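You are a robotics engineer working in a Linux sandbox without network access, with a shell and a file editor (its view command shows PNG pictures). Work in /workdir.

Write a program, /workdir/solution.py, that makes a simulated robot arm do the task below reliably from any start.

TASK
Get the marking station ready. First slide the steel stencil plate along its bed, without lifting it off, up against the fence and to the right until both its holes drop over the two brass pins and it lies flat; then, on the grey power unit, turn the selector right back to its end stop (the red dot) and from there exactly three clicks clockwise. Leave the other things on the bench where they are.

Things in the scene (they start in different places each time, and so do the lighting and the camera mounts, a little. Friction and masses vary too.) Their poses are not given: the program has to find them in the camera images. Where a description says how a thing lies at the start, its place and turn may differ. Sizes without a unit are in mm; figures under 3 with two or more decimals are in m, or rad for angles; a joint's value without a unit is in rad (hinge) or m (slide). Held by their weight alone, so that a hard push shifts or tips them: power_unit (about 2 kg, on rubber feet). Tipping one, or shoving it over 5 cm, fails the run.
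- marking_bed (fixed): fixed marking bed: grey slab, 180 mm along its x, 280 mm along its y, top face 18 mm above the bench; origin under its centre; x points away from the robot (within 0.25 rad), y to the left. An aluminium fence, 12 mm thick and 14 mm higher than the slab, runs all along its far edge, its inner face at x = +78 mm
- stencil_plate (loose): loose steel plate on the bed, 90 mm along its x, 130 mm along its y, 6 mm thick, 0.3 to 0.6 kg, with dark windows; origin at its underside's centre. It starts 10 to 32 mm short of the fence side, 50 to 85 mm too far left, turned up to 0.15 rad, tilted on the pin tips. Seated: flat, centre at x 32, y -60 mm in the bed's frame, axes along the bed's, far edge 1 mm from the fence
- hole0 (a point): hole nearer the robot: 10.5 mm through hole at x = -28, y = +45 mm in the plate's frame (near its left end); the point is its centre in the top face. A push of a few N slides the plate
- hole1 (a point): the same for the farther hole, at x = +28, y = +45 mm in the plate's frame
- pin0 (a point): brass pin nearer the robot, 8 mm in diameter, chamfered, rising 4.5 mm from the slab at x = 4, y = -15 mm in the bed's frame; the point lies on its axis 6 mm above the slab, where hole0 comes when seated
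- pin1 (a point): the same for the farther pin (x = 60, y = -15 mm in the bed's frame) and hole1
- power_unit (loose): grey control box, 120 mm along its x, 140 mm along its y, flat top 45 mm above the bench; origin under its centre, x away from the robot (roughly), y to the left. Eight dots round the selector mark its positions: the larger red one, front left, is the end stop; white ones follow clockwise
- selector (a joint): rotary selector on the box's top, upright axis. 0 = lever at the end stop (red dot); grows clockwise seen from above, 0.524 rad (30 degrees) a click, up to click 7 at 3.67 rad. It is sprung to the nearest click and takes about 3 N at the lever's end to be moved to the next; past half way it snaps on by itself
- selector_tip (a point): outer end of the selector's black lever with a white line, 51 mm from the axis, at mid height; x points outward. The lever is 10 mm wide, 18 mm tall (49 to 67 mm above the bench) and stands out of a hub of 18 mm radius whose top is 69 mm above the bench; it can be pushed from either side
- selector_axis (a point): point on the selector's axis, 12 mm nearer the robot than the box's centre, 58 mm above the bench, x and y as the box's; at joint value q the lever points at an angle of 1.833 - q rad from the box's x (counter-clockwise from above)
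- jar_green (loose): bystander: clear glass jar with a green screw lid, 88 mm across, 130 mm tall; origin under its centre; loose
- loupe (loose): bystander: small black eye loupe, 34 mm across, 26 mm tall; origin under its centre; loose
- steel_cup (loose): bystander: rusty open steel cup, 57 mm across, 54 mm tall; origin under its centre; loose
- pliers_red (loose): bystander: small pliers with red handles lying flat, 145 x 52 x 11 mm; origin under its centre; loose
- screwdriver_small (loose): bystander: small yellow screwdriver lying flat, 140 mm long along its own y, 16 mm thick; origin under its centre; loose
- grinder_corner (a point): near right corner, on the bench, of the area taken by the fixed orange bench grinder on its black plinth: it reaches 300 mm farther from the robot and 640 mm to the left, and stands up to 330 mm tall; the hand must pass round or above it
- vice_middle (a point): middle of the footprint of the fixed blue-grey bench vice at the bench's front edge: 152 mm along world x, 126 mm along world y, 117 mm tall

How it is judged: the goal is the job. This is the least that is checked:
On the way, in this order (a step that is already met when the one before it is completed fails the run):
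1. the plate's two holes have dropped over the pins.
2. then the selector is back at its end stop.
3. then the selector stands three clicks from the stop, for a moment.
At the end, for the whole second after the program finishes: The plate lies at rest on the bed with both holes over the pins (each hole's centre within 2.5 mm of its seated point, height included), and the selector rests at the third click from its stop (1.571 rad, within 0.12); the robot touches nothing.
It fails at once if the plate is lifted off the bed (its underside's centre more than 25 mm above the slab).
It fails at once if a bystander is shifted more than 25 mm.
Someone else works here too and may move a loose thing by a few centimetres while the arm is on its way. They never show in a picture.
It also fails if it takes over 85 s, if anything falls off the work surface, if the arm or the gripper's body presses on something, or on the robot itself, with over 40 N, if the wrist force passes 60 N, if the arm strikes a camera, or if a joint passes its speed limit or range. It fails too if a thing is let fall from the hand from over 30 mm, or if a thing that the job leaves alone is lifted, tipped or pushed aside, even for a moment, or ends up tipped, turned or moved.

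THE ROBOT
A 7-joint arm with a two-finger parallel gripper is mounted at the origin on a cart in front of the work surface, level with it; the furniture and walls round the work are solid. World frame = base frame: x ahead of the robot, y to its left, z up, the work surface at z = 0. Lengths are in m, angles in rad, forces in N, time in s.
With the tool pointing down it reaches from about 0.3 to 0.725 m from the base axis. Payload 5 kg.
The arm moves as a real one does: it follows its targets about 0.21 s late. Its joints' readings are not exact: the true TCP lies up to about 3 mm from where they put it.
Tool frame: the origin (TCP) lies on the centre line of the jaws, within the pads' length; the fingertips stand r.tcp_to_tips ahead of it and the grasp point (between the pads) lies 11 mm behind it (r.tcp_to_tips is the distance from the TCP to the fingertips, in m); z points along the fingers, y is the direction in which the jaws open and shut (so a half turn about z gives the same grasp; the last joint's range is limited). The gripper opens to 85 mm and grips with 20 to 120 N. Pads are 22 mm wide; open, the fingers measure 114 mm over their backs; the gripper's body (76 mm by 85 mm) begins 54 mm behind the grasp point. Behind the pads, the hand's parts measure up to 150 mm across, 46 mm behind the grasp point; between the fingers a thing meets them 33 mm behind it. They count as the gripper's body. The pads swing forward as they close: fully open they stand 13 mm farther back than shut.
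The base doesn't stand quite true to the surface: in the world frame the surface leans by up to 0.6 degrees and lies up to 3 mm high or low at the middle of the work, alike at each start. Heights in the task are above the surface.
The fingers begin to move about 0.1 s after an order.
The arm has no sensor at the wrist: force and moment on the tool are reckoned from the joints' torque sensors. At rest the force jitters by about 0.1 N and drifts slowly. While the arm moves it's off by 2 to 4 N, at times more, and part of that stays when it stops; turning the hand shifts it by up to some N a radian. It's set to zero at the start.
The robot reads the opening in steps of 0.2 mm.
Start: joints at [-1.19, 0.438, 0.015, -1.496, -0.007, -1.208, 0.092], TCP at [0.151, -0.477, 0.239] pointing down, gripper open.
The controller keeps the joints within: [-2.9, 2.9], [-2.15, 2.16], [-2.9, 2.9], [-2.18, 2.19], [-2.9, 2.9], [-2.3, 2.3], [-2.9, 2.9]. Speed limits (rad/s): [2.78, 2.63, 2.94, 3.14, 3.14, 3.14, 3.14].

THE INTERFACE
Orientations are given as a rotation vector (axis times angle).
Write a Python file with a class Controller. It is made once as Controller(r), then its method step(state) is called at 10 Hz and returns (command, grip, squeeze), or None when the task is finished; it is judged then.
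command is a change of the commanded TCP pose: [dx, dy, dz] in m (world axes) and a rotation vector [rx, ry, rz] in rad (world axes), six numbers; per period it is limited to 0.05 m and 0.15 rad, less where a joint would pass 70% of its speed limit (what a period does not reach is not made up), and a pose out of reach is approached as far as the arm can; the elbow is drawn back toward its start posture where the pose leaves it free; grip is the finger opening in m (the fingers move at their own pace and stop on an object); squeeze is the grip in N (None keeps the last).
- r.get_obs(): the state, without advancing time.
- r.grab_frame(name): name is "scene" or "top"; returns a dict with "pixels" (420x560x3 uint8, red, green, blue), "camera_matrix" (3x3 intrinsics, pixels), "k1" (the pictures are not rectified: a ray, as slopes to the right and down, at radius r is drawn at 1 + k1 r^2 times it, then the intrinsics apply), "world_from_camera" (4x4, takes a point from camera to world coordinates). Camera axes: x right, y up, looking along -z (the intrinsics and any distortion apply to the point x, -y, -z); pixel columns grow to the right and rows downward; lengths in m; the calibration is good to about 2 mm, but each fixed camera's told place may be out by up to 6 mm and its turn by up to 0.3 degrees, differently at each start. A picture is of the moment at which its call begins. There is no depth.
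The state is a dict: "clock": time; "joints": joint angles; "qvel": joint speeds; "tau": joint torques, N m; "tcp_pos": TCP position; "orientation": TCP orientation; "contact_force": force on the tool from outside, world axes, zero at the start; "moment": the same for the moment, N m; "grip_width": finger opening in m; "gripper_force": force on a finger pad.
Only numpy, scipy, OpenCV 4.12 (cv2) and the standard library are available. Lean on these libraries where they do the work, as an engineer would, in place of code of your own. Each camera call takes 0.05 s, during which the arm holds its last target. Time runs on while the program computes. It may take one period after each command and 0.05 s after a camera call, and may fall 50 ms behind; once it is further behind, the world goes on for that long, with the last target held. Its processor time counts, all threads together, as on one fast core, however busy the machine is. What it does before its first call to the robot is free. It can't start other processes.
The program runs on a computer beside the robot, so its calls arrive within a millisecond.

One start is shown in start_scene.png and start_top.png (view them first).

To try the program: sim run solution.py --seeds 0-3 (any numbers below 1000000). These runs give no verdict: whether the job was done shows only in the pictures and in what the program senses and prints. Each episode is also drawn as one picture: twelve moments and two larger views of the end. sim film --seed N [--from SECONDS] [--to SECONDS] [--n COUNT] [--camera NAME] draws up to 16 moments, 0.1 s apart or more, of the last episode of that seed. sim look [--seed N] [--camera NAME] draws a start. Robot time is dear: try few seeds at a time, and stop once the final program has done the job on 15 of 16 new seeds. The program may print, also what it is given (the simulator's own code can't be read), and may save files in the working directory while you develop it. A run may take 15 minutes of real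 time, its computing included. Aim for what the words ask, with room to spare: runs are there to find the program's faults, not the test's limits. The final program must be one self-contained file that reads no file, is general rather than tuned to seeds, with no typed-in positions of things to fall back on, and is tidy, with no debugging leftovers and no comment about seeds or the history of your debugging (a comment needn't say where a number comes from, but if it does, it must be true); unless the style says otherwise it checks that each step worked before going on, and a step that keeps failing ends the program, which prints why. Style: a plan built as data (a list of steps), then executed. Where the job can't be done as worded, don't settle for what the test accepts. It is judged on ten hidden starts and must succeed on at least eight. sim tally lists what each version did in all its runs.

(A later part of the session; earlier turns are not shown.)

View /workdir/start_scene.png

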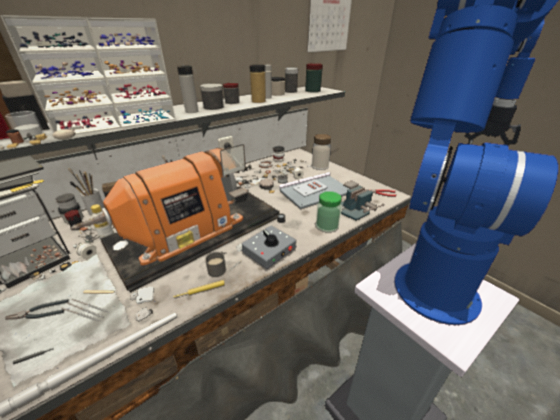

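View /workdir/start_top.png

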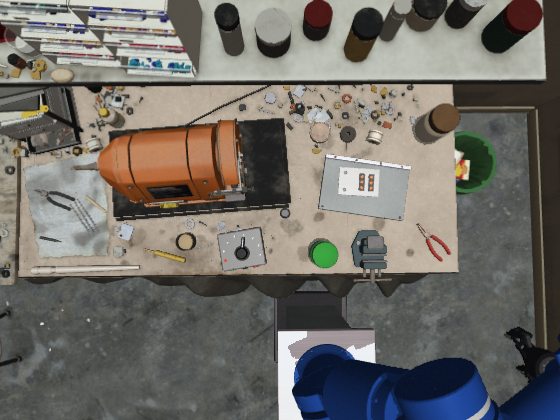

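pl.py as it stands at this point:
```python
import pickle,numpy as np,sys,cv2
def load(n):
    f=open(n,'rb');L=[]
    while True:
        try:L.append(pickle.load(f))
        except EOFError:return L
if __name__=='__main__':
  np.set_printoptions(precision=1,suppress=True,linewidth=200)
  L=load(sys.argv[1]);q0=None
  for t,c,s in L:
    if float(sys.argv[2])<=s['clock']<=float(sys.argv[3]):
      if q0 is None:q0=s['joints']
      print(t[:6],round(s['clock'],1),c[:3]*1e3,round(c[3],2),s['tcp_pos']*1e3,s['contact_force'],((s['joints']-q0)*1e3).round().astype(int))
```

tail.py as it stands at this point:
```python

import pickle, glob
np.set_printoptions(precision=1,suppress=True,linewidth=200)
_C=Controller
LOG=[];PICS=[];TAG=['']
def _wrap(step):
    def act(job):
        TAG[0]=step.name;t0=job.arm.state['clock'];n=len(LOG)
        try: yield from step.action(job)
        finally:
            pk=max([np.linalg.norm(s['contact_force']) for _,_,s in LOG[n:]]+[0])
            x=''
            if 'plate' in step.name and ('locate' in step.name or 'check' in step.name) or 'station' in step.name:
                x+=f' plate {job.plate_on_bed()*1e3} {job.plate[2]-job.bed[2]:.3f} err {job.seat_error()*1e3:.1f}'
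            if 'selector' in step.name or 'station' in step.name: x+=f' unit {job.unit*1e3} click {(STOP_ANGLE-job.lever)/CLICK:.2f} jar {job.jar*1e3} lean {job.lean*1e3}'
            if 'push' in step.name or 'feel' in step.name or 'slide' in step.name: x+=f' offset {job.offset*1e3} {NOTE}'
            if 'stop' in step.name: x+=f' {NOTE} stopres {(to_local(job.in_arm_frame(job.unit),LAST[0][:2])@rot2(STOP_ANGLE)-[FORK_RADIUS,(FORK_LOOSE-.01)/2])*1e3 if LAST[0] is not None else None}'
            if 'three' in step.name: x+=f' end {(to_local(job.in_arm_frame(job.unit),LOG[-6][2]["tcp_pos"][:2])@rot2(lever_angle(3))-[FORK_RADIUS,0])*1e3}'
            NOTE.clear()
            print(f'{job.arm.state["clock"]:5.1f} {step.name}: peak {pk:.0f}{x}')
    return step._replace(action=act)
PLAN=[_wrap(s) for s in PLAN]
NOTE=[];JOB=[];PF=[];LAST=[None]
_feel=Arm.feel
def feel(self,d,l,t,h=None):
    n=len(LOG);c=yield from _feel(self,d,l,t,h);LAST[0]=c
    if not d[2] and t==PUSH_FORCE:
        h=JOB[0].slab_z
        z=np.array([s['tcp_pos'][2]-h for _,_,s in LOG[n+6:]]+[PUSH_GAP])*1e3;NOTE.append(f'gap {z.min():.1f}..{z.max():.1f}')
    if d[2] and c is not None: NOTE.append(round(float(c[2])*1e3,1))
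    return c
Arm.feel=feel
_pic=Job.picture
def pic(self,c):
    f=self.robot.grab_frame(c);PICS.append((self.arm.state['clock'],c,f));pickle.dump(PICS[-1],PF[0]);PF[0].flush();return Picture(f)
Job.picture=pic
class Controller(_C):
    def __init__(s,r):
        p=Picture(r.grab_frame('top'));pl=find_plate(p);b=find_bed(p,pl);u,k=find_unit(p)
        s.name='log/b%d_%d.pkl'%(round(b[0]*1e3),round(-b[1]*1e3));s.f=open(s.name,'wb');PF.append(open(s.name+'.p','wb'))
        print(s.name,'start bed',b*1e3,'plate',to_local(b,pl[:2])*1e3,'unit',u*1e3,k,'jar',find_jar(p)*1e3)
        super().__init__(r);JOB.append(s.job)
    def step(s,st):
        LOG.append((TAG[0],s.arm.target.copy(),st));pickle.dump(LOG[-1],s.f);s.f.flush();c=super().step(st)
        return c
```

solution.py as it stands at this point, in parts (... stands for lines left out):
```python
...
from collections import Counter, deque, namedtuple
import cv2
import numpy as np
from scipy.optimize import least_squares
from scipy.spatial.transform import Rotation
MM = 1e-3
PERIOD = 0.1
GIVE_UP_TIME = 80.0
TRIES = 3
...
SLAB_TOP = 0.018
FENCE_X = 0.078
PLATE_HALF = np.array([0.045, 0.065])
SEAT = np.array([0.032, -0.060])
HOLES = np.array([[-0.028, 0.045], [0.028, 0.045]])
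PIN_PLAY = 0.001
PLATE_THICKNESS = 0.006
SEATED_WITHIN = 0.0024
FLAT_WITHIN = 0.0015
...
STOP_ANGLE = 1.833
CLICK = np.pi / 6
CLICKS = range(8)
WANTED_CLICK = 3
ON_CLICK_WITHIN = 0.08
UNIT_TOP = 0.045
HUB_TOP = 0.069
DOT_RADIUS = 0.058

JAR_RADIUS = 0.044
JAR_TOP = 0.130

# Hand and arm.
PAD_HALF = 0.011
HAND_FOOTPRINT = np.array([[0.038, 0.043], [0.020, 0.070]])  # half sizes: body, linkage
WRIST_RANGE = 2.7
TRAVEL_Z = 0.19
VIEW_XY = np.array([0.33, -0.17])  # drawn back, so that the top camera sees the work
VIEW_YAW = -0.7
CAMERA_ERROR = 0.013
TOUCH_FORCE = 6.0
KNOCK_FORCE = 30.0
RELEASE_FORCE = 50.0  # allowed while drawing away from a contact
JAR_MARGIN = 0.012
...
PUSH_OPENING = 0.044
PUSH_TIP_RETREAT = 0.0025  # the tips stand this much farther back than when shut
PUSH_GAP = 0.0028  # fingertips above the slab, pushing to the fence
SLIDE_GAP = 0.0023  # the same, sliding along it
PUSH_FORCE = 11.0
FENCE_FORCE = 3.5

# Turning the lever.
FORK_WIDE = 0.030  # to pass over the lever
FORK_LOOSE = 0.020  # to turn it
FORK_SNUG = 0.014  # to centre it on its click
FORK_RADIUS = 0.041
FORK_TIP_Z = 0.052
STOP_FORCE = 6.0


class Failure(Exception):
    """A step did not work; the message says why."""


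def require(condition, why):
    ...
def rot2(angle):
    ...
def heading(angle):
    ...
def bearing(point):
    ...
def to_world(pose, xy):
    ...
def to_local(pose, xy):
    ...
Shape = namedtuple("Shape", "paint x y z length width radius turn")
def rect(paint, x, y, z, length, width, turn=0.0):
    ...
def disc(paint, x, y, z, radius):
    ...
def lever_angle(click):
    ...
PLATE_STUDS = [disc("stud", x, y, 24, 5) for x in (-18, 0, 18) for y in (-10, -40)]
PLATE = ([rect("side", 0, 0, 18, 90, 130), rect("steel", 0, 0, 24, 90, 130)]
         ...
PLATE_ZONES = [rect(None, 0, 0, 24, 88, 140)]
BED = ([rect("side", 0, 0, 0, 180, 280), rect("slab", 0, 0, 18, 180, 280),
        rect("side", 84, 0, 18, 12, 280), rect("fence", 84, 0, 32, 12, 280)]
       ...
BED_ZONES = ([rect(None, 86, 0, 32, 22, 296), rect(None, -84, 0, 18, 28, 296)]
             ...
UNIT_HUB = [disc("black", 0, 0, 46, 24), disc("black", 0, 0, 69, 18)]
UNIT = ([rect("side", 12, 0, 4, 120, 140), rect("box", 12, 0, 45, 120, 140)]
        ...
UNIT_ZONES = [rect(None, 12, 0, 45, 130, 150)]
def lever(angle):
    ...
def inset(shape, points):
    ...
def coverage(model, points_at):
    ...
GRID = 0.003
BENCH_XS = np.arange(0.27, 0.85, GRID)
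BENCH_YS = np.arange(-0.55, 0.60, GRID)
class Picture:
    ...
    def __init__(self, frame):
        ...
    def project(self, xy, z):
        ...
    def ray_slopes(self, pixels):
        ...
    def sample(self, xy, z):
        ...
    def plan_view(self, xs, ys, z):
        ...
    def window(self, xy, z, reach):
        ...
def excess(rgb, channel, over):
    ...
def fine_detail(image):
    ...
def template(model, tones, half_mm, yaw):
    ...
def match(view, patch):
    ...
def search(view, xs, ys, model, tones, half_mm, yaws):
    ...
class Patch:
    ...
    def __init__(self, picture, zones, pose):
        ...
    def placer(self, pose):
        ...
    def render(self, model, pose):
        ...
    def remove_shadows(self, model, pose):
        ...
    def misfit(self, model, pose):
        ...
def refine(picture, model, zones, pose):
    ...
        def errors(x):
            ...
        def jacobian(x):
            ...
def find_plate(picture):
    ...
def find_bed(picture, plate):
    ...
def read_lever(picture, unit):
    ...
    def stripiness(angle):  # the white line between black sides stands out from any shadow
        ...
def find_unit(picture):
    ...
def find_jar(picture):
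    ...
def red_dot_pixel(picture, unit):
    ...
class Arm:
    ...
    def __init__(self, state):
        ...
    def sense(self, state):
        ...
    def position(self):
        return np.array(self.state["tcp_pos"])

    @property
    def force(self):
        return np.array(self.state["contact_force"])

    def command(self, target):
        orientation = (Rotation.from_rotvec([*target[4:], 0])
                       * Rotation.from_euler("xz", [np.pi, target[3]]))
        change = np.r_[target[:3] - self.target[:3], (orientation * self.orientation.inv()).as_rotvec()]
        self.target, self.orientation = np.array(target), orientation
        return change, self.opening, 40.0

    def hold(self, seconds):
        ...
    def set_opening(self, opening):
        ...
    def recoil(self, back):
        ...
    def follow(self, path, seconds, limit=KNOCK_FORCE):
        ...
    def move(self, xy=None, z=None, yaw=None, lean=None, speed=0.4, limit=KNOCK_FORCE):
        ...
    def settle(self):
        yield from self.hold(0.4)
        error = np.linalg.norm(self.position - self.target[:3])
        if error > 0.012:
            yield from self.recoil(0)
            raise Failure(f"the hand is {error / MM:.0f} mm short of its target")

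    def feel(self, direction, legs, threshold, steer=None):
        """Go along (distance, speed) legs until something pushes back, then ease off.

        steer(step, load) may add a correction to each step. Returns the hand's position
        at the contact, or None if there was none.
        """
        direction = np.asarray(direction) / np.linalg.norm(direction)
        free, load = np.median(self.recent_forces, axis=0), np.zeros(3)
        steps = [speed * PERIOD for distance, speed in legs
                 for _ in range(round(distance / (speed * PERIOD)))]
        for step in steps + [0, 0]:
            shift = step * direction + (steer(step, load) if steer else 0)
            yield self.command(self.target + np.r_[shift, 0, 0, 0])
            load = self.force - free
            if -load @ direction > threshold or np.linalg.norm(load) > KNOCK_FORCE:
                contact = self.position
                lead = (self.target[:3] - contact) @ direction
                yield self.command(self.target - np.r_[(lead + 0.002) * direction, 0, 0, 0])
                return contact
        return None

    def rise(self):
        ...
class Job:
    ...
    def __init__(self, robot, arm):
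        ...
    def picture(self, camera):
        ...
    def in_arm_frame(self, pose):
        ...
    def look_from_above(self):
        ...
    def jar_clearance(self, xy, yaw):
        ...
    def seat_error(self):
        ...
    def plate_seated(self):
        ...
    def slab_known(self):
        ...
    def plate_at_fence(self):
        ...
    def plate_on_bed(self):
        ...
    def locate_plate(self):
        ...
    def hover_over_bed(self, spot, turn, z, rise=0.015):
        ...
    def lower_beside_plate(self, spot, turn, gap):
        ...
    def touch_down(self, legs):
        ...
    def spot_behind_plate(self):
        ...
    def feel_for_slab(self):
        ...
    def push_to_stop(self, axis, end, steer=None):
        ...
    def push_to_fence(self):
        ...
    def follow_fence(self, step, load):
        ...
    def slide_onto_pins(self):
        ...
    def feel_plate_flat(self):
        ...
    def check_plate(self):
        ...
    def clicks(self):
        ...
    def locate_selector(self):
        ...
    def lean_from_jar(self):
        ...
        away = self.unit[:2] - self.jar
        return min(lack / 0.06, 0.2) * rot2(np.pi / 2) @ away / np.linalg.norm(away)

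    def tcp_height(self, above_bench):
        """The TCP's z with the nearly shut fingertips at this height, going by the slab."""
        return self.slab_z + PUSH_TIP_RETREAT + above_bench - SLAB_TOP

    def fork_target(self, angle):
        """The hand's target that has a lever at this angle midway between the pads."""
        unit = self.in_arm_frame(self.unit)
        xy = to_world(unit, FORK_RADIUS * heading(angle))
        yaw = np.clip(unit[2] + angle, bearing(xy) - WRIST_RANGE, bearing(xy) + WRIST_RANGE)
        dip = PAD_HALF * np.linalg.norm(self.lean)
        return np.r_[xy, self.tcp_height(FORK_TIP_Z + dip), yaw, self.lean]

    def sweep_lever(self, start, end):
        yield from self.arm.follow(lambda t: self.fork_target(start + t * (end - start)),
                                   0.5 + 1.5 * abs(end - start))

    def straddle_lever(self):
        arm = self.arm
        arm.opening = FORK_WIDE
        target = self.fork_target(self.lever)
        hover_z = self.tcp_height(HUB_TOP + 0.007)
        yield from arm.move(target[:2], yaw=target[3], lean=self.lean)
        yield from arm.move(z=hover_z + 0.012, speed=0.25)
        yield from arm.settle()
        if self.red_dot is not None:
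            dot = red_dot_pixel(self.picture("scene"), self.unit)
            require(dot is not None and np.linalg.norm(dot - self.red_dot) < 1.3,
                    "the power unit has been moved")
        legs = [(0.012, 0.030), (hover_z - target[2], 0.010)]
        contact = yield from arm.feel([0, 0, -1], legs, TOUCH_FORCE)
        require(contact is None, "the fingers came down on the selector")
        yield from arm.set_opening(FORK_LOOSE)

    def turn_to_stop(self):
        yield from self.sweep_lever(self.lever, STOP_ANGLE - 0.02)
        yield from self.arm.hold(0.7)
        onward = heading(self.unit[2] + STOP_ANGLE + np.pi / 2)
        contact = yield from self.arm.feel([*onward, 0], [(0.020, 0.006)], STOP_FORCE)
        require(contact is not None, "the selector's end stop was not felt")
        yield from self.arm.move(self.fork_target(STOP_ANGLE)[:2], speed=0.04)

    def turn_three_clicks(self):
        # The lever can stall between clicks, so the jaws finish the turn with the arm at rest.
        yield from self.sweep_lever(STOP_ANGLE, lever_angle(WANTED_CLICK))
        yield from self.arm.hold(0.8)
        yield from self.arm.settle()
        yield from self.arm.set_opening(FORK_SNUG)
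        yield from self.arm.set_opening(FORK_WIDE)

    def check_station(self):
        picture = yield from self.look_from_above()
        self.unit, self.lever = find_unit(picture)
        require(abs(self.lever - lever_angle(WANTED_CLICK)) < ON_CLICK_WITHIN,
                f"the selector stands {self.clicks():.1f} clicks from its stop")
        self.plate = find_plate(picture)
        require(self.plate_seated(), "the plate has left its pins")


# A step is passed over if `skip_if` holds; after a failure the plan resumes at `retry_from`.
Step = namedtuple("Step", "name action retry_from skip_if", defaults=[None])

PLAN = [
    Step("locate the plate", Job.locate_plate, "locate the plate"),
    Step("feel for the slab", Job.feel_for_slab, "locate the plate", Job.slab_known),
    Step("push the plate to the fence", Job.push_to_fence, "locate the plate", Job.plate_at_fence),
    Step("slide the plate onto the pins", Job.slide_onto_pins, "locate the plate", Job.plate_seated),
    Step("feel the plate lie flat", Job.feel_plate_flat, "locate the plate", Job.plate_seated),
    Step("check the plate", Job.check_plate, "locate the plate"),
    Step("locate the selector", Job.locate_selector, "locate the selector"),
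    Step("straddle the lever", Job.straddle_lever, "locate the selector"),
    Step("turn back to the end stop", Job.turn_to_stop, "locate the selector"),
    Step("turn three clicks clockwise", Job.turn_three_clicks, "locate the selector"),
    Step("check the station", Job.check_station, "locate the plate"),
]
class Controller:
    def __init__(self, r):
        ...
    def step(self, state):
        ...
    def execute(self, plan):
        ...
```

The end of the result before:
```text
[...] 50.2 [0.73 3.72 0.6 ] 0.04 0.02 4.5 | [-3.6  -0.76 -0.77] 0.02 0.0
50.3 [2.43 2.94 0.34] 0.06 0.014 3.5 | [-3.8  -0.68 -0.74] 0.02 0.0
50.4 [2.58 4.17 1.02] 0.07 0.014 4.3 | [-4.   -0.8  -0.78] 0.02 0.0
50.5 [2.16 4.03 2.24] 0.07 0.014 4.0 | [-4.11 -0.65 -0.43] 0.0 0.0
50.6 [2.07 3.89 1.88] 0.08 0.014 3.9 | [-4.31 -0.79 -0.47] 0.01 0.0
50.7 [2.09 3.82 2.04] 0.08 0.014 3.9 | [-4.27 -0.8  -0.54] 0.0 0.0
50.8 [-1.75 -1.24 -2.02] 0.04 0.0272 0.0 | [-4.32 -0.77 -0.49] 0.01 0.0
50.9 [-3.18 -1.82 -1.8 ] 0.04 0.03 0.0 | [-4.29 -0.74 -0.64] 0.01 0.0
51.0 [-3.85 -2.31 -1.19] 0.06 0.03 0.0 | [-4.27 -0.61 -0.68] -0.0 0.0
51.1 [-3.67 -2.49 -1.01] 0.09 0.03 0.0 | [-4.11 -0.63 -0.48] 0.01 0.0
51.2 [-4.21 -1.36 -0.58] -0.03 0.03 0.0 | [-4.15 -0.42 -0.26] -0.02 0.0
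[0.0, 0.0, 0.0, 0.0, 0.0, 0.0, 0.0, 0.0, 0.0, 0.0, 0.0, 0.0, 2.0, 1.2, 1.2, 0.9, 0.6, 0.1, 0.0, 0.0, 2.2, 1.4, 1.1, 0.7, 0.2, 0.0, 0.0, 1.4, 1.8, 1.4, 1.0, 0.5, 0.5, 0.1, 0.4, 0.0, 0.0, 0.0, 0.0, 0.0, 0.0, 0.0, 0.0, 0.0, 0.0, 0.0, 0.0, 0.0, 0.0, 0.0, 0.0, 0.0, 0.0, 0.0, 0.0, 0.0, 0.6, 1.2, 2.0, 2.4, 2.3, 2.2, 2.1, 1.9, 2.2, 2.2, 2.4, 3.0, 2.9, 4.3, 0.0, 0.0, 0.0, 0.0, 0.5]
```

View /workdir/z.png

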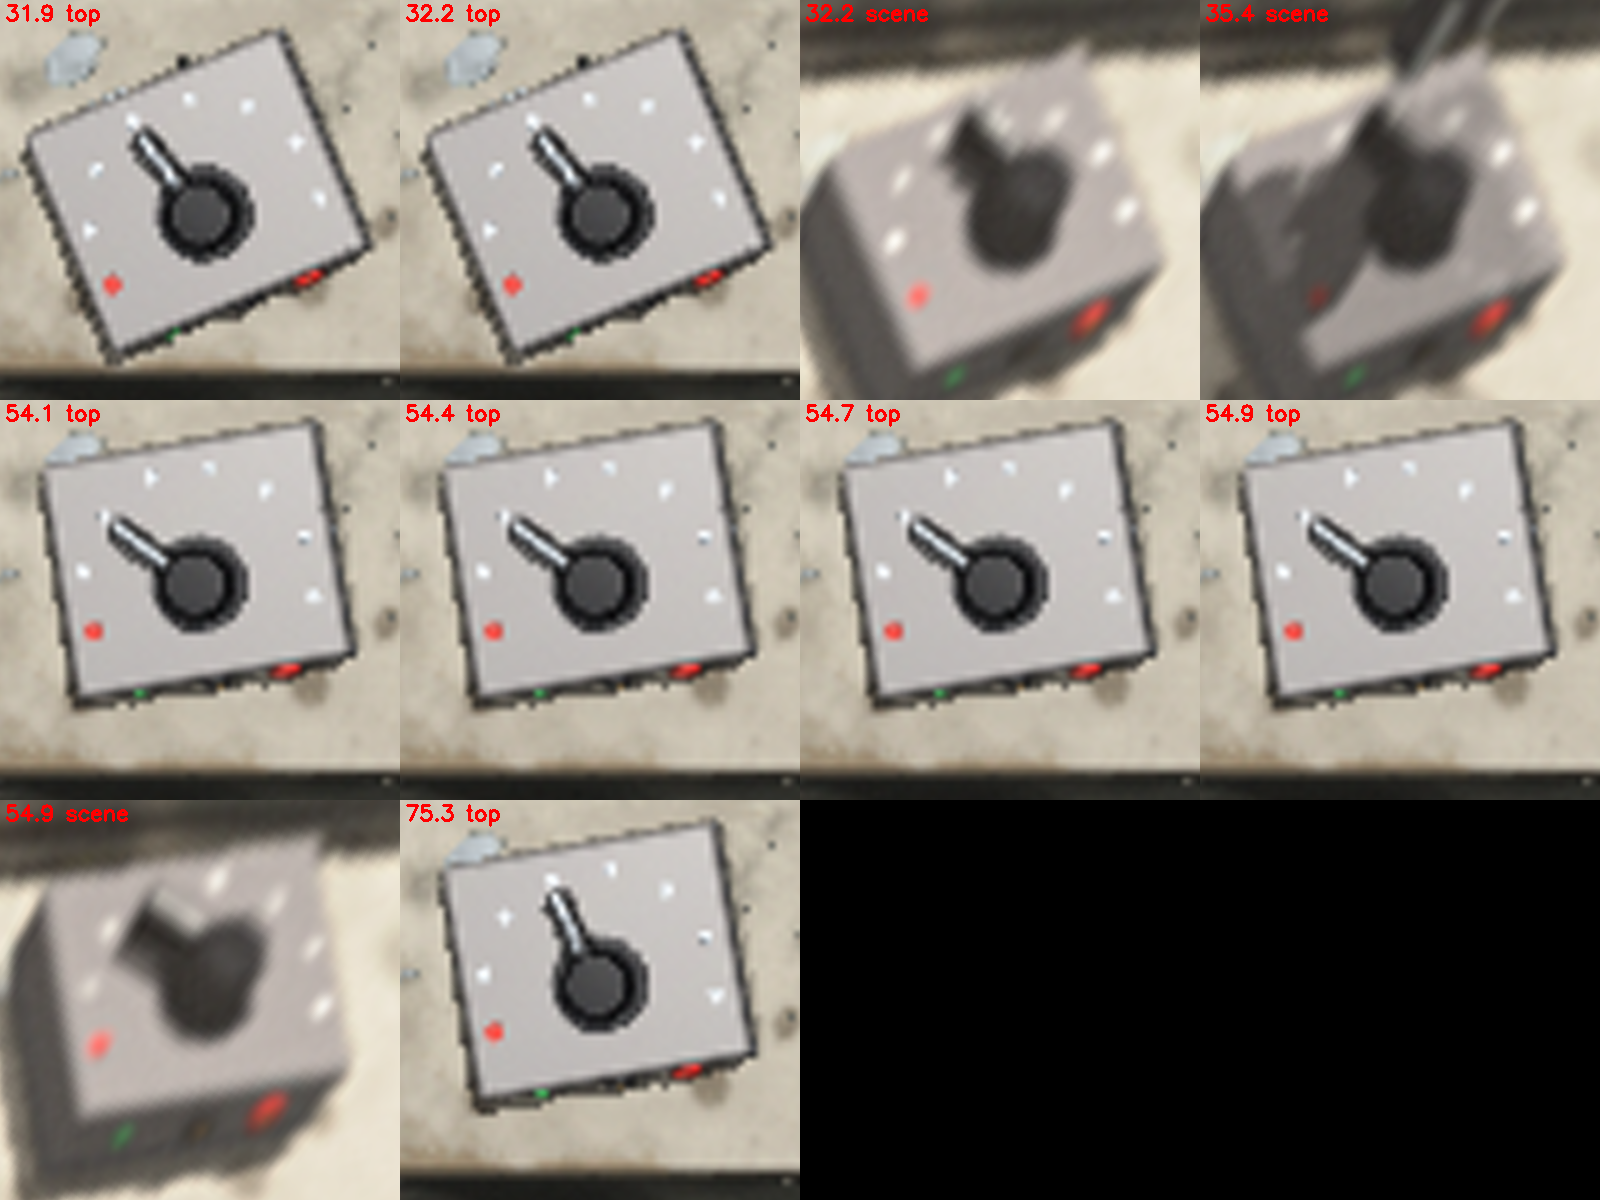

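```bash
cd /workdir; python3 - <<'E'
from pl import *
import glob
T=[]
for n in sorted(glob.glob('log/b*.pkl')):
    L=[x for x in load(n) if x[0].startswith('turn')]
    if not L: continue
    g=np.array([s['gripper_force'] for t,c,s in L]);y=np.array([c[3] for t,c,s in L]);run=best=0
    for i in range(3,len(g)):
        run=run+abs(y[i-2]-y[i-3]) if g[i]>1.2 else 0;best=max(best,run)
    im=np.full((110,900,3),255,'u1');cv2.polylines(im,[np.c_[np.arange(len(g))*6,105-g*20].astype('i4')],False,(0,0,255));cv2.line(im,(0,81),(900,81),(180,180,180));cv2.putText(im,f'{n} {best:.2f}',(5,15),0,.5,0);T.append(im)
T+=[T[0]*0]*(len(T)%2)
cv2.imwrite('z.png',np.vstack([np.hstack(T[i:i+2]) for i in range(0,len(T),2)]))
E
```

View /workdir/z.png

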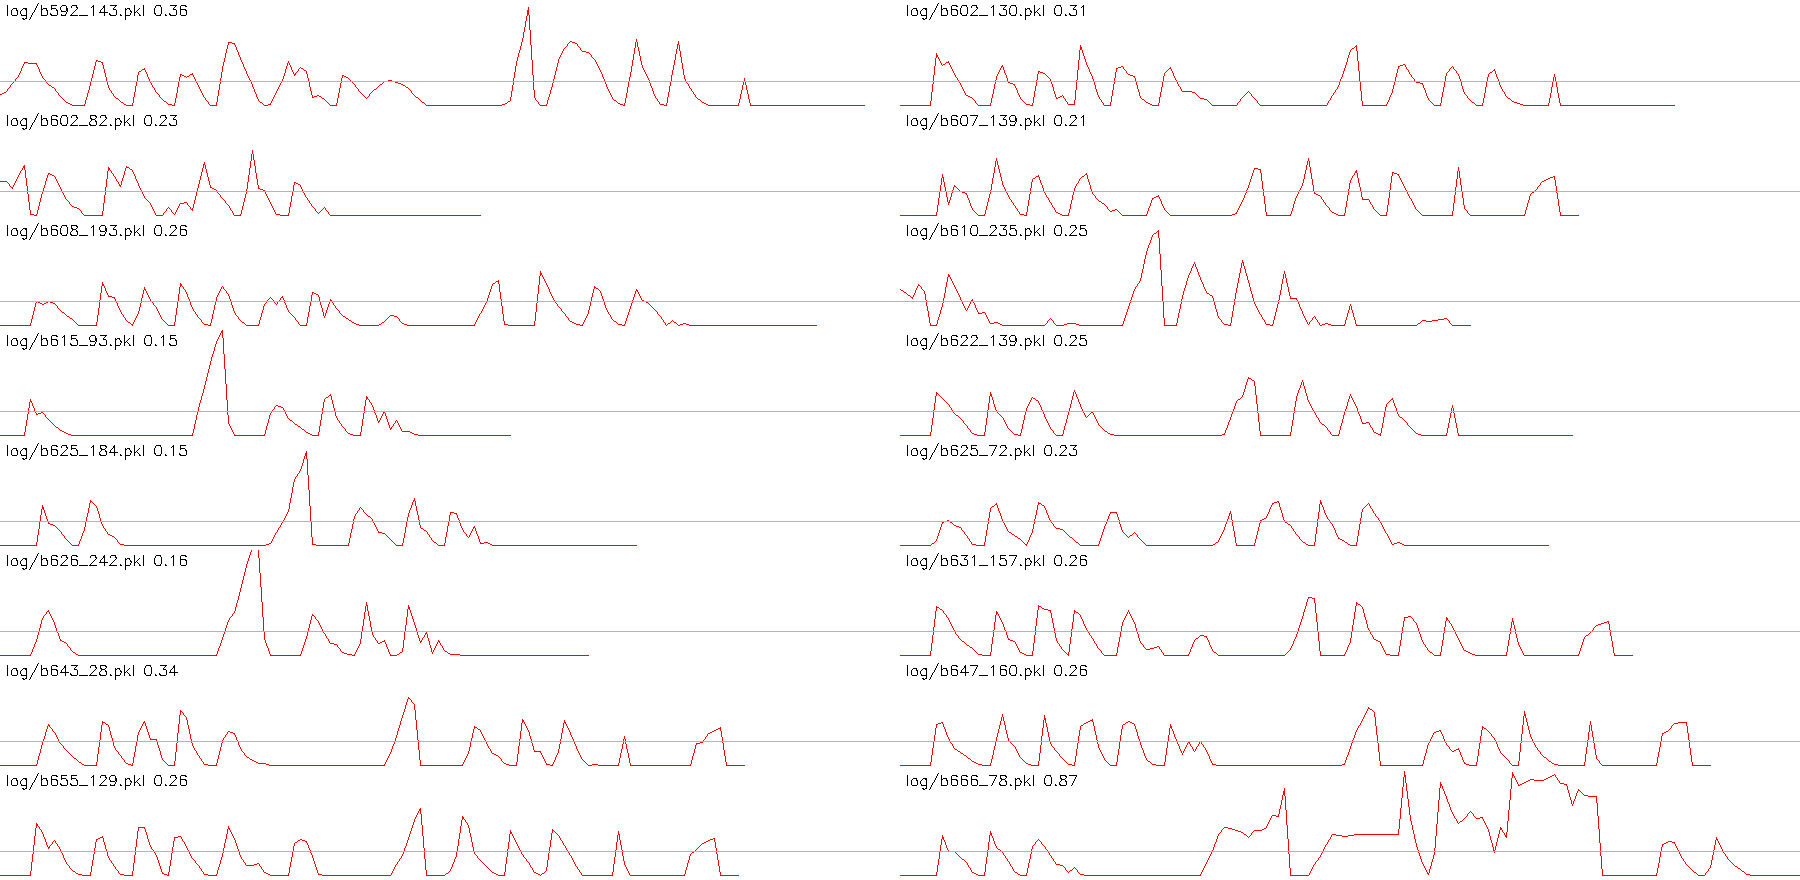

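```bash
cd /workdir; python3 - <<'E'
s=open('solution.py').read()
def rep(a,b):
    global s
    assert s.count(a)==1,a
    s=s.replace(a,b)
def between(a,b,new):
    global s
    i=s.index(a);j=s.index(b,i);s=s[:i]+new+s[j:]
rep("FORK_TIP_Z = 0.052\nSTOP_FORCE = 6.0\n","""# The fingertips sink as they turn the lever, so that friction presses the unit on to its feet.
FORK_Z_START = 0.0555
FORK_Z_STOP = 0.0535
FORK_Z_END = 0.0490
PAD_FORCE = 1.2  # pad reading at which the lever is plainly resisting
""")
rep("DOT_RADIUS = 0.058\n","DOT_RADIUS = 0.058\nLEVER_WIDTH = 0.010\n")
rep("""    def command(self""","""    @property
    def pad_force(self):
        return self.state["gripper_force"]

    def command(self""")
rep("def feel(self, direction, legs, threshold, steer=None):","def feel(self, direction, legs, threshold, steer=None, pad_threshold=np.inf):")
rep("""            if -load @ direction > threshold or np.linalg.norm(load) > KNOCK_FORCE:
""","""            if (-load @ direction > threshold or self.pad_force > pad_threshold
                    or np.linalg.norm(load) > KNOCK_FORCE):
""")
between("    def fork_target","    def straddle_lever",'''    def fork_target(self, angle, tip_z=FORK_Z_START):
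        """The hand's target that has a lever at this angle midway between the pads."""
        unit = self.in_arm_frame(self.unit)
        xy = to_world(unit, FORK_RADIUS * heading(angle))
        yaw = np.clip(unit[2] + angle, bearing(xy) - WRIST_RANGE, bearing(xy) + WRIST_RANGE)
        lowest = FORK_Z_END + 1.5 * PAD_HALF * np.linalg.norm(self.lean)  # leaning dips a corner
        return np.r_[xy, self.tcp_height(max(tip_z, lowest)), yaw, self.lean]

    def sweep_lever(self, angles, tip_zs):
        """Carry the lever from the first angle and height to the second."""
        arm = self.arm

        def path(t):
            return self.fork_target(np.interp(t, [0, 1], angles), np.interp(t, [0, 1], tip_zs))

        last_slack = arm.target[3]
        for command in arm.follow(path, 0.5 + 1.5 * np.ptp(angles)):
            yield command
            if arm.pad_force < PAD_FORCE:  # as it is once in every click
                last_slack = arm.target[3]
            elif abs(arm.target[3] - last_slack) > CLICK:
                yield from arm.set_opening(FORK_WIDE)
                raise Failure("the power unit slides instead of clicking")
        yield from arm.hold(0.7)

''')
between("    def turn_to_stop","    def check_station",'''    def turn_to_stop(self):
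        arm = self.arm
        yield from self.sweep_lever([self.lever, STOP_ANGLE - 0.02], [FORK_Z_START, FORK_Z_STOP])
        onward = heading(self.unit[2] + STOP_ANGLE + np.pi / 2)
        # The first leg frees the leading pad, so that pad force then means the stop.
        contact = yield from arm.feel([*onward, 0], [(0.0025, 0.005)], PUSH_FORCE)
        if contact is None:
            contact = yield from arm.feel([*onward, 0], [(0.016, 0.005)], PUSH_FORCE,
                                          pad_threshold=PAD_FORCE)
        require(contact is not None, "the selector's end stop was not felt")
        free_travel = (FORK_LOOSE - LEVER_WIDTH) / 2 + MM
        miss = (contact[:2] - self.fork_target(STOP_ANGLE)[:2]) @ onward - free_travel
        self.offset += np.clip(miss, -0.005, 0.005) * onward
        yield from arm.move(self.fork_target(STOP_ANGLE)[:2], speed=0.04)

    def turn_three_clicks(self):
        arm, goal = self.arm, lever_angle(WANTED_CLICK)
        # The arm overshoots a little as it stops, and the lever can stall between clicks:
        # the sweep ends short, and the jaws finish the turn with the arm at rest.
        yield from self.sweep_lever([STOP_ANGLE, goal + 0.06], [FORK_Z_STOP, FORK_Z_END])
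        target = self.fork_target(goal)
        yield from arm.move(target[:2], yaw=target[3], speed=0.02)
        yield from arm.settle()
        while arm.opening > FORK_SNUG and arm.pad_force < PAD_FORCE:
            arm.opening -= 0.0015
            yield from arm.hold(PERIOD)
        yield from arm.hold(PERIOD)
        yield from arm.set_opening(FORK_WIDE)

''')
open('solution.py','w').write(s)
t=open('tail.py').read()
t=t.replace("def feel(self,d,l,t,h=None):","def feel(self,d,l,t,h=None,**k):").replace("_feel(self,d,l,t,h)","_feel(self,d,l,t,h,**k)").replace("t==PUSH_FORCE:","t==PUSH_FORCE and 'turn' not in TAG[0]:").replace("x+=f' {NOTE} stopres","x+=f' off {job.offset*1e3} stopres")
open('tail.py','w').write(t)
E
cat > pg.py <<'E'
from pl import *
T=[]
for n in sys.argv[1:]:
    L=[x for x in load(n) if x[0].startswith('turn')]
    g=np.array([s['gripper_force'] for t,c,s in L]);z=np.array([s['tcp_pos'][2] for t,c,s in L]);x=np.arange(len(g))*6
    im=np.full((160,1200,3),255,'u1');cv2.polylines(im,[np.c_[x,155-g*25].astype('i4')],False,(0,0,255));cv2.polylines(im,[np.c_[x,155-(z-.048)*7e3].astype('i4')],False,(255,0,0));cv2.line(im,(0,125),(1200,125),(180,180,180));cv2.putText(im,n,(5,15),0,.5,0);T.append(im)
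cv2.imwrite('z.png',np.vstack(T))
E
cat solution.py tail.py > dev.py; sim run dev.py --seeds 31,4,5,18 2>&1| grep -E 'seed.*:|peaks|selector|turn|station|Could|Done|Giv'; python3 pg.py log/b666_78.pkl log/b592_143.pkl log/b602_82.pkl log/b647_160.pkl
```

View /workdir/z.png

```text
seed 31: ran (54.78 s, 0.63 s of it while the program computed)
  peaks (forces smoothed over 0.04 s; joint_speed as a share of its limit): {'wrist_N': 21.35, 'joint_speed': 0.38}
     32.2 locate the selector: peak 2 unit [423.7 273.5 400.8] click 3.03 jar [393.  35.] lean [0. 0.]
     45.0 turn back to the end stop: peak 6 off [-7.7 -1.9] stopres [-0.2  1. ]
     50.3 turn three clicks clockwise: peak 8 end [-0.2 -0.3]
     53.3 check the station: peak 6 plate [ 32.5 -61.4] -0.004 err 1.6 unit [423.8 273.5 399.9] click 3.01 jar [393.  35.] lean [0. 0.]
    Done: the plate lies flat with its holes within 1.6 mm of the pins, and the selector stands 3.01 clicks from its stop.
seed 4: ran (58.53 s, 0.58 s of it while the program computed)
  peaks (forces smoothed over 0.04 s; joint_speed as a share of its limit): {'wrist_N': 21.46, 'joint_speed': 0.39}
     33.5 locate the selector: peak 3 unit [427.4 264.4 154.3] click 6.00 jar [417.  35.] lean [0. 0.]
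     48.9 turn back to the end stop: peak 15 off [ 4.4 -2.5] stopres [-0.3  1. ]
     54.2 turn three clicks clockwise: peak 7 end [-0.   0.3]
     57.1 check the station: peak 7 plate [ 32.4 -60.1] -0.004 err 0.6 unit [427.4 264.4 153.8] click 3.02 jar [417.  35.] lean [0. 0.]
    Done: the plate lies flat with its holes within 0.6 mm of the pins, and the selector stands 3.02 clicks from its stop.
seed 5: ran (53.93 s, 0.58 s of it while the program computed)
  peaks (forces smoothed over 0.04 s; joint_speed as a share of its limit): {'wrist_N': 28.02, 'joint_speed': 0.35}
     32.3 locate the selector: peak 2 unit [ 417.2  311.5 -340.7] click 1.04 jar [426.  17.] lean [0. 0.]
     44.1 turn back to the end stop: peak 9 off [-1.7  0.6] stopres [-0.1  1. ]
     49.4 turn three clicks clockwise: peak 6 end [ 0.1 -0.3]
     52.4 check the station: peak 4 plate [ 31.8 -61.1] -0.002 err 1.2 unit [ 417.2  311.4 -340.9] click 3.03 jar [426.  17.] lean [0. 0.]
    Done: the plate lies flat with its holes within 1.2 mm of the pins, and the selector stands 3.03 clicks from its stop.
seed 18: ran (56.38 s, 0.63 s of it while the program computed)
  peaks (forces smoothed over 0.04 s; joint_speed as a share of its limit): {'wrist_N': 20.9, 'joint_speed': 0.4}
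     32.2 locate the selector: peak 2 unit [454.6 171.3  92. ] click 6.01 jar [447.  26.] lean [-51.8   2.7]
     47.0 turn back to the end stop: peak 10 off [-2.  -6.3] stopres [-0.3  1. ]
     52.3 turn three clicks clockwise: peak 6 end [0.1 0.4]
     54.9 check the station: peak 5 plate [ 32.1 -60.5] -0.001 err 0.5 unit [454.6 171.2  91.9] click 2.99 jar [447.  26.] lean [-51.8   2.7]
    Done: the plate lies flat with its holes within 0.5 mm of the pins, and the selector stands 2.99 clicks from its stop.
seed 4 drawn, picture: /workdir/pics/film_91_4.png
seed 5 drawn, picture: /workdir/pics/film_91_5.png
seed 18 drawn, picture: /workdir/pics/film_91_18.png
seed 31 drawn, picture: /workdir/pics/film_91_31.png
```

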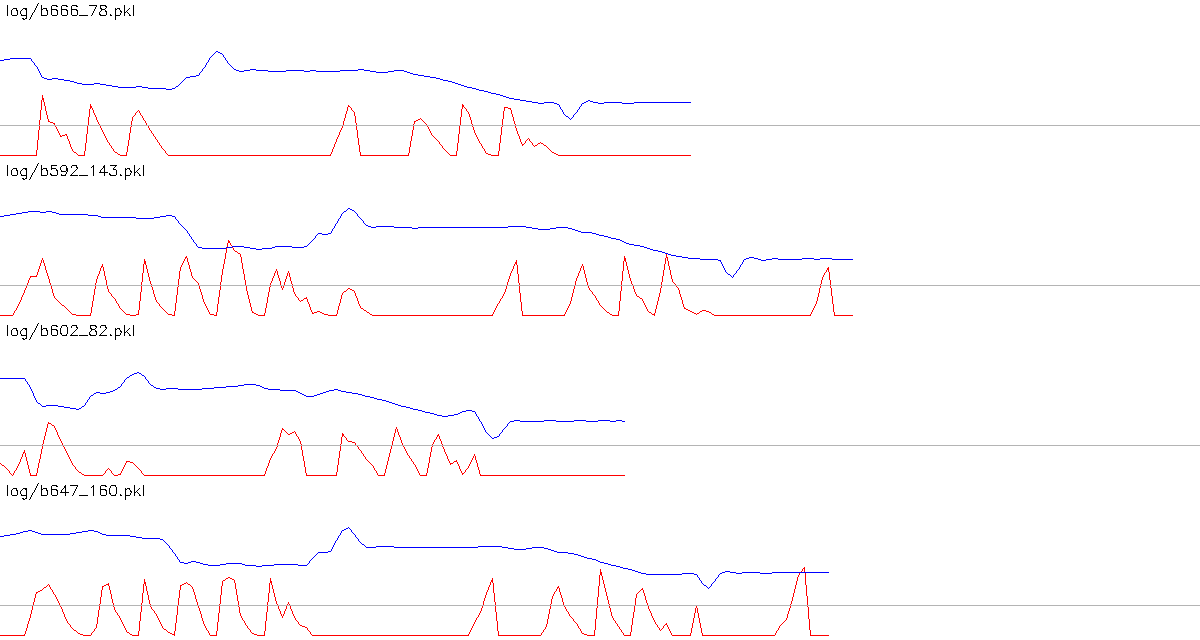

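```bash
cd /workdir; sim run solution.py --seeds 100-115 > final.txt 2>&1; grep -v -E 'printed:|drawn' final.txt | sed 's/(forces smoothed.*limit)//'; grep drawn final.txt | head -2
```

```text
seed 100: ran (52.7 s, 0.4 s of it while the program computed)
  peaks : {'wrist_N': 31.9, 'joint_speed': 0.41}
    Done: the plate lies flat with its holes within 1.3 mm of the pins, and the selector stands 3.01 clicks from its stop.
seed 101: ran (54.17 s, 0.37 s of it while the program computed)
  peaks : {'wrist_N': 21.11, 'joint_speed': 0.36}
    Done: the plate lies flat with its holes within 1.6 mm of the pins, and the selector stands 3.00 clicks from its stop.
seed 102: ran (55.83 s, 0.33 s of it while the program computed)
  peaks : {'wrist_N': 26.0, 'joint_speed': 0.37}
    Done: the plate lies flat with its holes within 1.8 mm of the pins, and the selector stands 3.01 clicks from its stop.
seed 103: ran (56.63 s, 0.33 s of it while the program computed)
  peaks : {'wrist_N': 23.24, 'joint_speed': 0.39}
    Done: the plate lies flat with its holes within 1.0 mm of the pins, and the selector stands 3.02 clicks from its stop.
seed 104: ran (55.52 s, 0.42 s of it while the program computed)
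  peaks : {'wrist_N': 24.06, 'joint_speed': 0.36}
    Done: the plate lies flat with its holes within 1.3 mm of the pins, and the selector stands 3.00 clicks from its stop.
seed 105: ran (54.34 s, 0.24 s of it while the program computed)
  peaks : {'wrist_N': 29.18, 'joint_speed': 0.36}
    Done: the plate lies flat with its holes within 0.6 mm of the pins, and the selector stands 3.02 clicks from its stop.
seed 106: ran (54.7 s, 0.4 s of it while the program computed)
  peaks : {'wrist_N': 24.44, 'joint_speed': 0.36}
    Done: the plate lies flat with its holes within 0.6 mm of the pins, and the selector stands 3.01 clicks from its stop.
seed 107: ran (54.6 s, 0.4 s of it while the program computed)
  peaks : {'wrist_N': 26.7, 'joint_speed': 0.36}
    Done: the plate lies flat with its holes within 1.0 mm of the pins, and the selector stands 3.01 clicks from its stop.
seed 108: ran (54.98 s, 0.38 s of it while the program computed)
  peaks : {'wrist_N': 28.58, 'joint_speed': 0.37}
    Done: the plate lies flat with its holes within 1.0 mm of the pins, and the selector stands 2.99 clicks from its stop.
seed 109: ran (54.17 s, 0.37 s of it while the program computed)
  peaks : {'wrist_N': 34.8, 'joint_speed': 0.38}
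    Done: the plate lies flat with its holes within 1.3 mm of the pins, and the selector stands 3.02 clicks from its stop.
seed 110: ran (58.08 s, 0.38 s of it while the program computed)
  peaks : {'wrist_N': 21.6, 'joint_speed': 0.39}
    Done: the plate lies flat with its holes within 1.9 mm of the pins, and the selector stands 3.03 clicks from its stop.
seed 111: ran (53.29 s, 0.29 s of it while the program computed)
  peaks : {'wrist_N': 27.88, 'joint_speed': 0.36}
    Done: the plate lies flat with its holes within 1.7 mm of the pins, and the selector stands 3.00 clicks from its stop.
seed 112: ran (53.99 s, 0.29 s of it while the program computed)
  peaks : {'wrist_N': 31.14, 'joint_speed': 0.36}
    Done: the plate lies flat with its holes within 1.3 mm of the pins, and the selector stands 2.98 clicks from its stop.
seed 113: ran (54.36 s, 0.36 s of it while the program computed)
  peaks : {'wrist_N': 26.01, 'joint_speed': 0.37}
    Done: the plate lies flat with its holes within 0.8 mm of the pins, and the selector stands 3.01 clicks from its stop.
seed 114: ran (58.64 s, 0.34 s of it while the program computed)
  peaks : {'wrist_N': 20.26, 'joint_speed': 0.41}
    Done: the plate lies flat with its holes within 1.2 mm of the pins, and the selector stands 3.04 clicks from its stop.
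seed 115: ran (58.84 s, 0.34 s of it while the program computed)
  peaks : {'wrist_N': 23.89, 'joint_speed': 0.4}
    Done: the plate lies flat with its holes within 1.5 mm of the pins, and the selector stands 2.99 clicks from its stop.
16 run
seed 100 drawn, picture: /workdir/pics/film_107_100.png
seed 101 drawn, picture: /workdir/pics/film_107_101.png
```

```bash
cd /workdir; python3 - <<'E'
import subprocess,cv2,numpy as np,glob,re
T=[]
for s in range(100,116):
    o=subprocess.run(f'sim film --seed {s} --from 0 --to 0.1 --n 1 --camera top',shell=True,capture_output=True,text=True).stdout
    a=cv2.imread(re.search(r'/\S+png',o).group())[:450,:600]
    b=cv2.imread(glob.glob(f'pics/film_*_{s}.png')[0])[-450:,:600]
    c=lambda im:cv2.resize(im[140:310,160:510],None,fx=1.4,fy=1.4,interpolation=cv2.INTER_CUBIC)
    T.append(np.hstack([c(b),c(cv2.absdiff(a,b))]))
cv2.imwrite('z.png',np.vstack([np.hstack(T[i:i+2]) for i in range(0,16,2)]))
E
sim tally solution.py | tail -8; python3 -m pyflakes solution.py 2>/dev/null; grep -nE 'seed|open\(|pickle' solution.py; wc -l solution.py
```

View /workdir/z.png

```text
version 9, dev1.py: 1 runs, on seeds 4; peak wrist force 24 N, highest fall 0 mm, largest shift of a thing to be left alone 0 mm
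version 10, dev2.py: 1 runs, on seeds 6; peak wrist force 26 N, highest fall 0 mm, largest shift of a thing to be left alone 0 mm
version 11, dev1.py: 1 runs, on seeds 4; peak wrist force 22 N, highest fall 0 mm, largest shift of a thing to be left alone 0 mm
version 12, dev2.py: 1 runs, on seeds 6; peak wrist force 26 N, highest fall 0 mm, largest shift of a thing to be left alone 0 mm
version 13, peek.py: 24 runs, on seeds 12-35; peak wrist force 0 N, highest fall 0 mm, largest shift of a thing to be left alone 0 mm
version 14, dev.py: 5 runs, on seeds 16,18,28,31,33; peak wrist force 24 N, highest fall 3 mm, largest shift of a thing to be left alone 0 mm
version 15, dev.py: 4 runs, on seeds 4-5,18,31; peak wrist force 28 N, highest fall 0 mm, largest shift of a thing to be left alone 0 mm
version 16, solution.py as it stands: 16 runs, on seeds 100-115; peak wrist force 35 N, highest fall 4 mm, largest shift of a thing to be left alone 0 mm
839 solution.py
```

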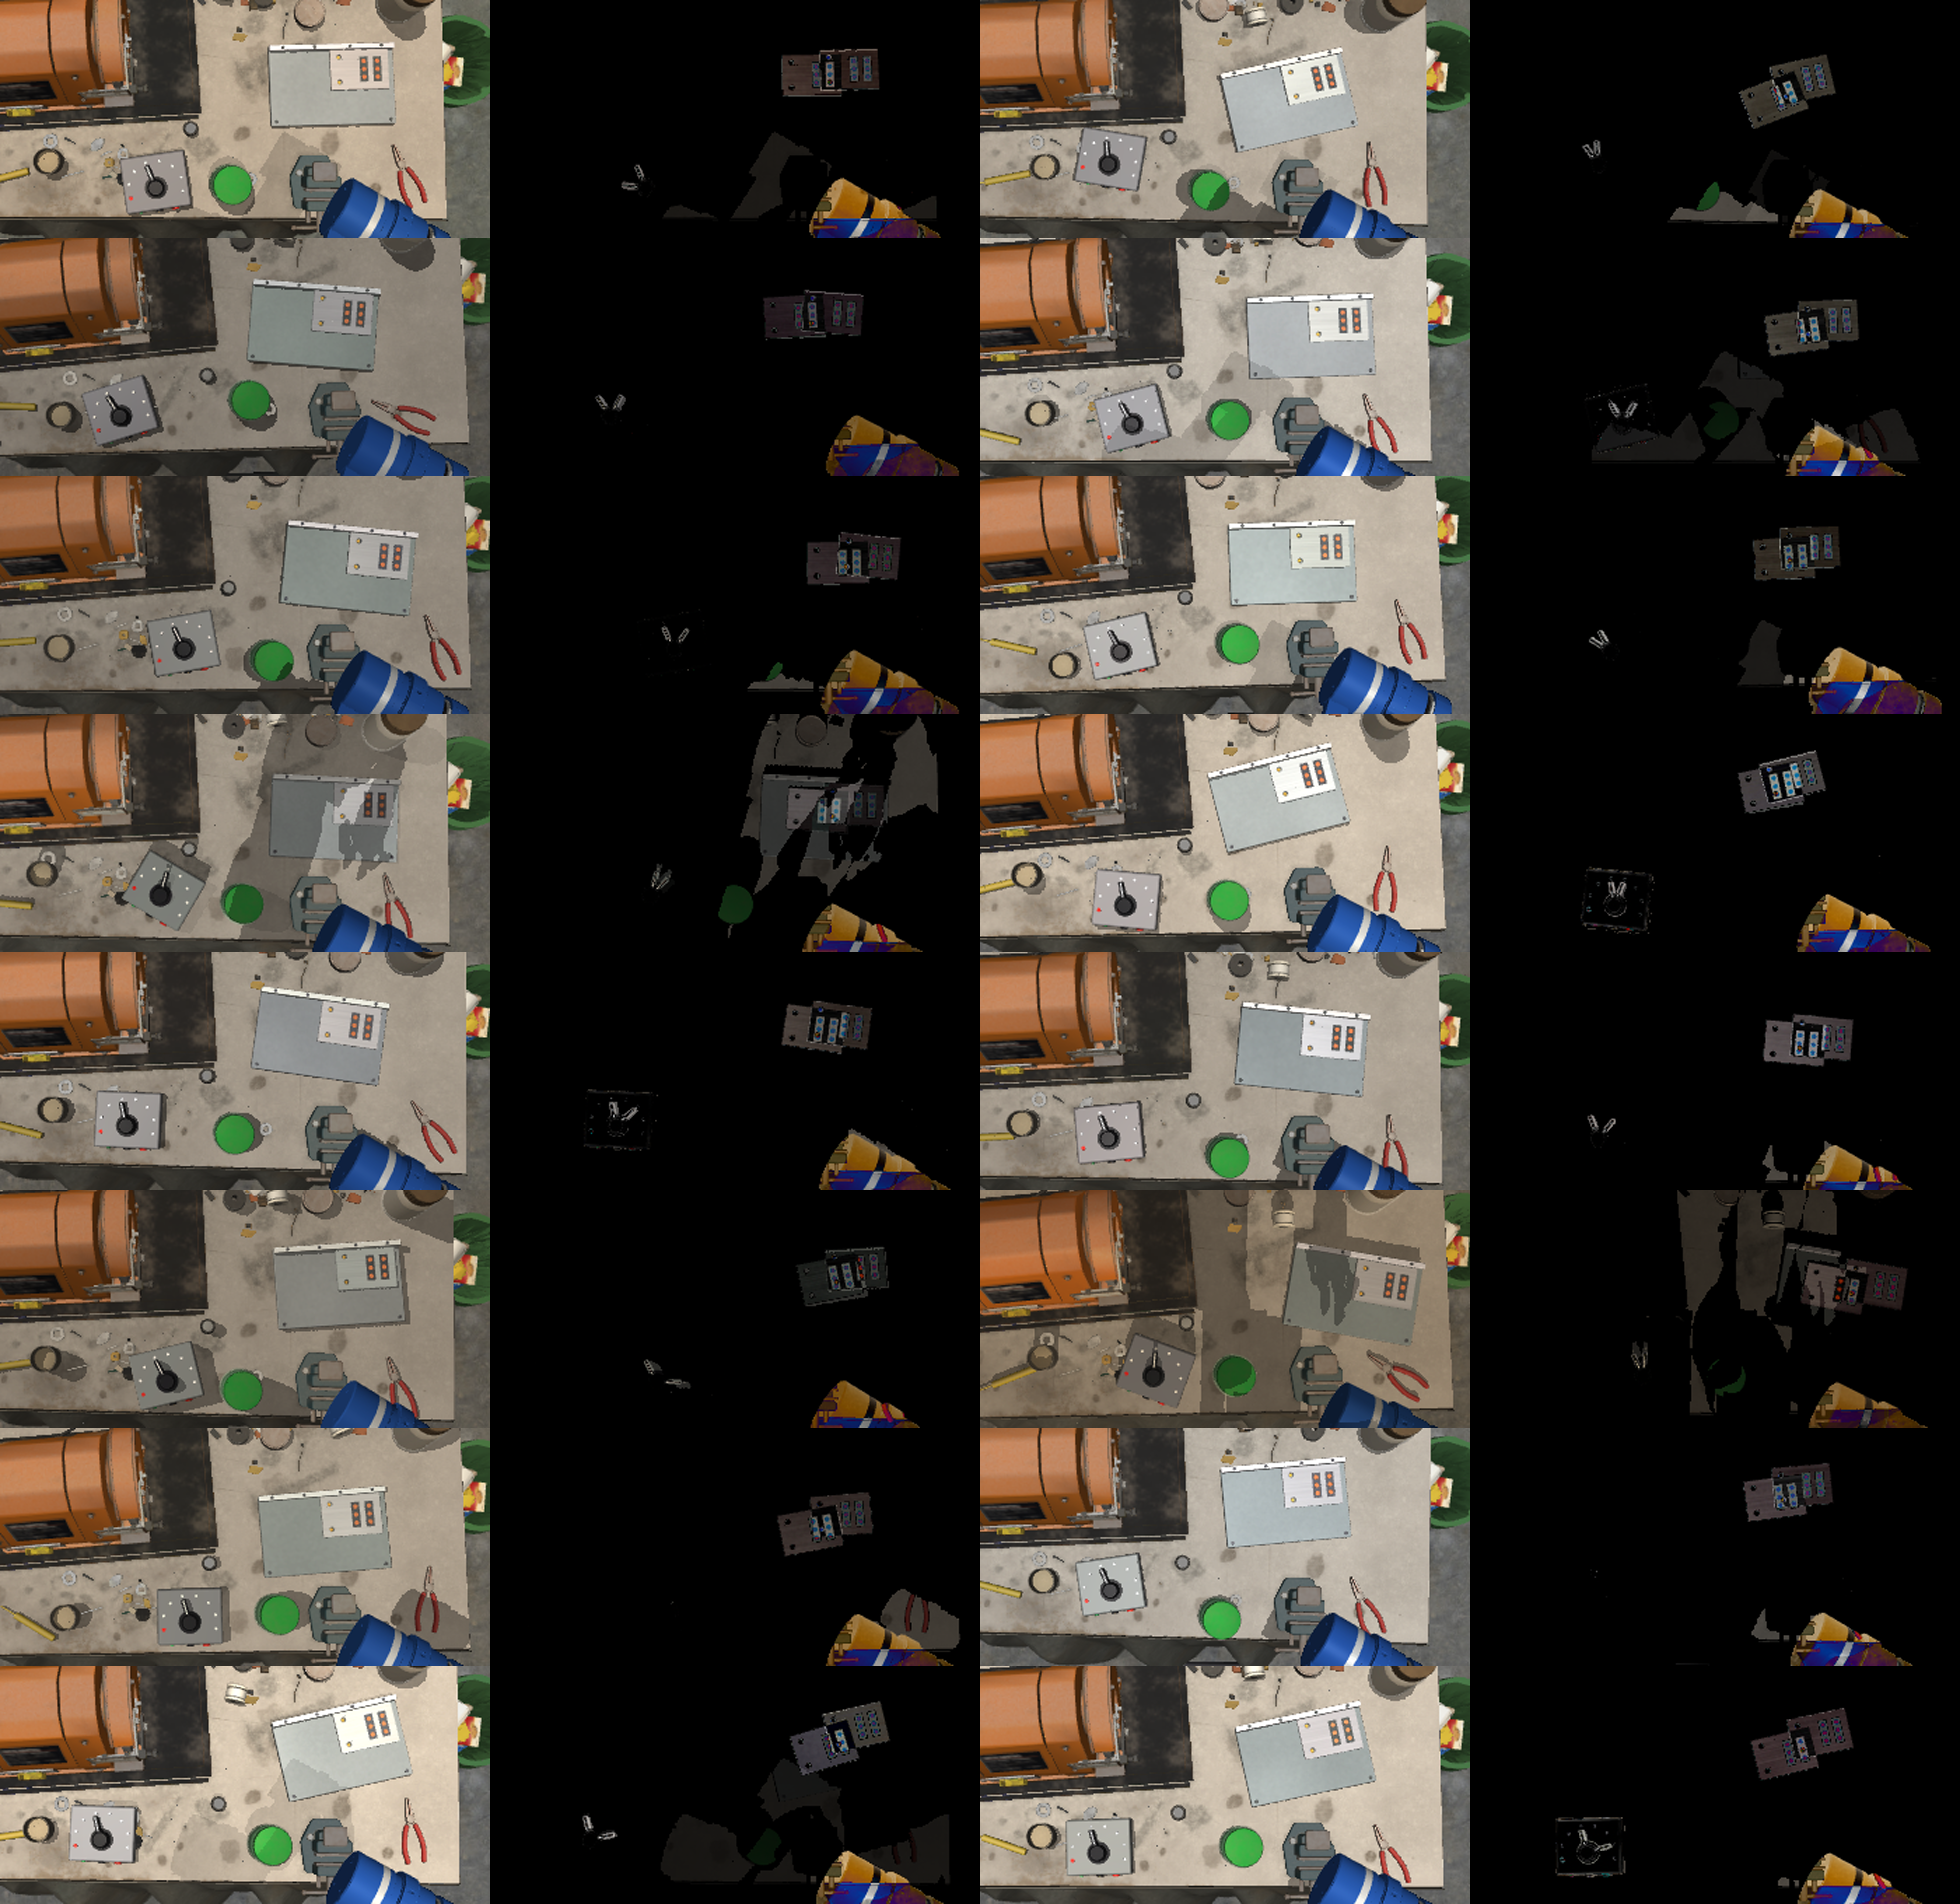

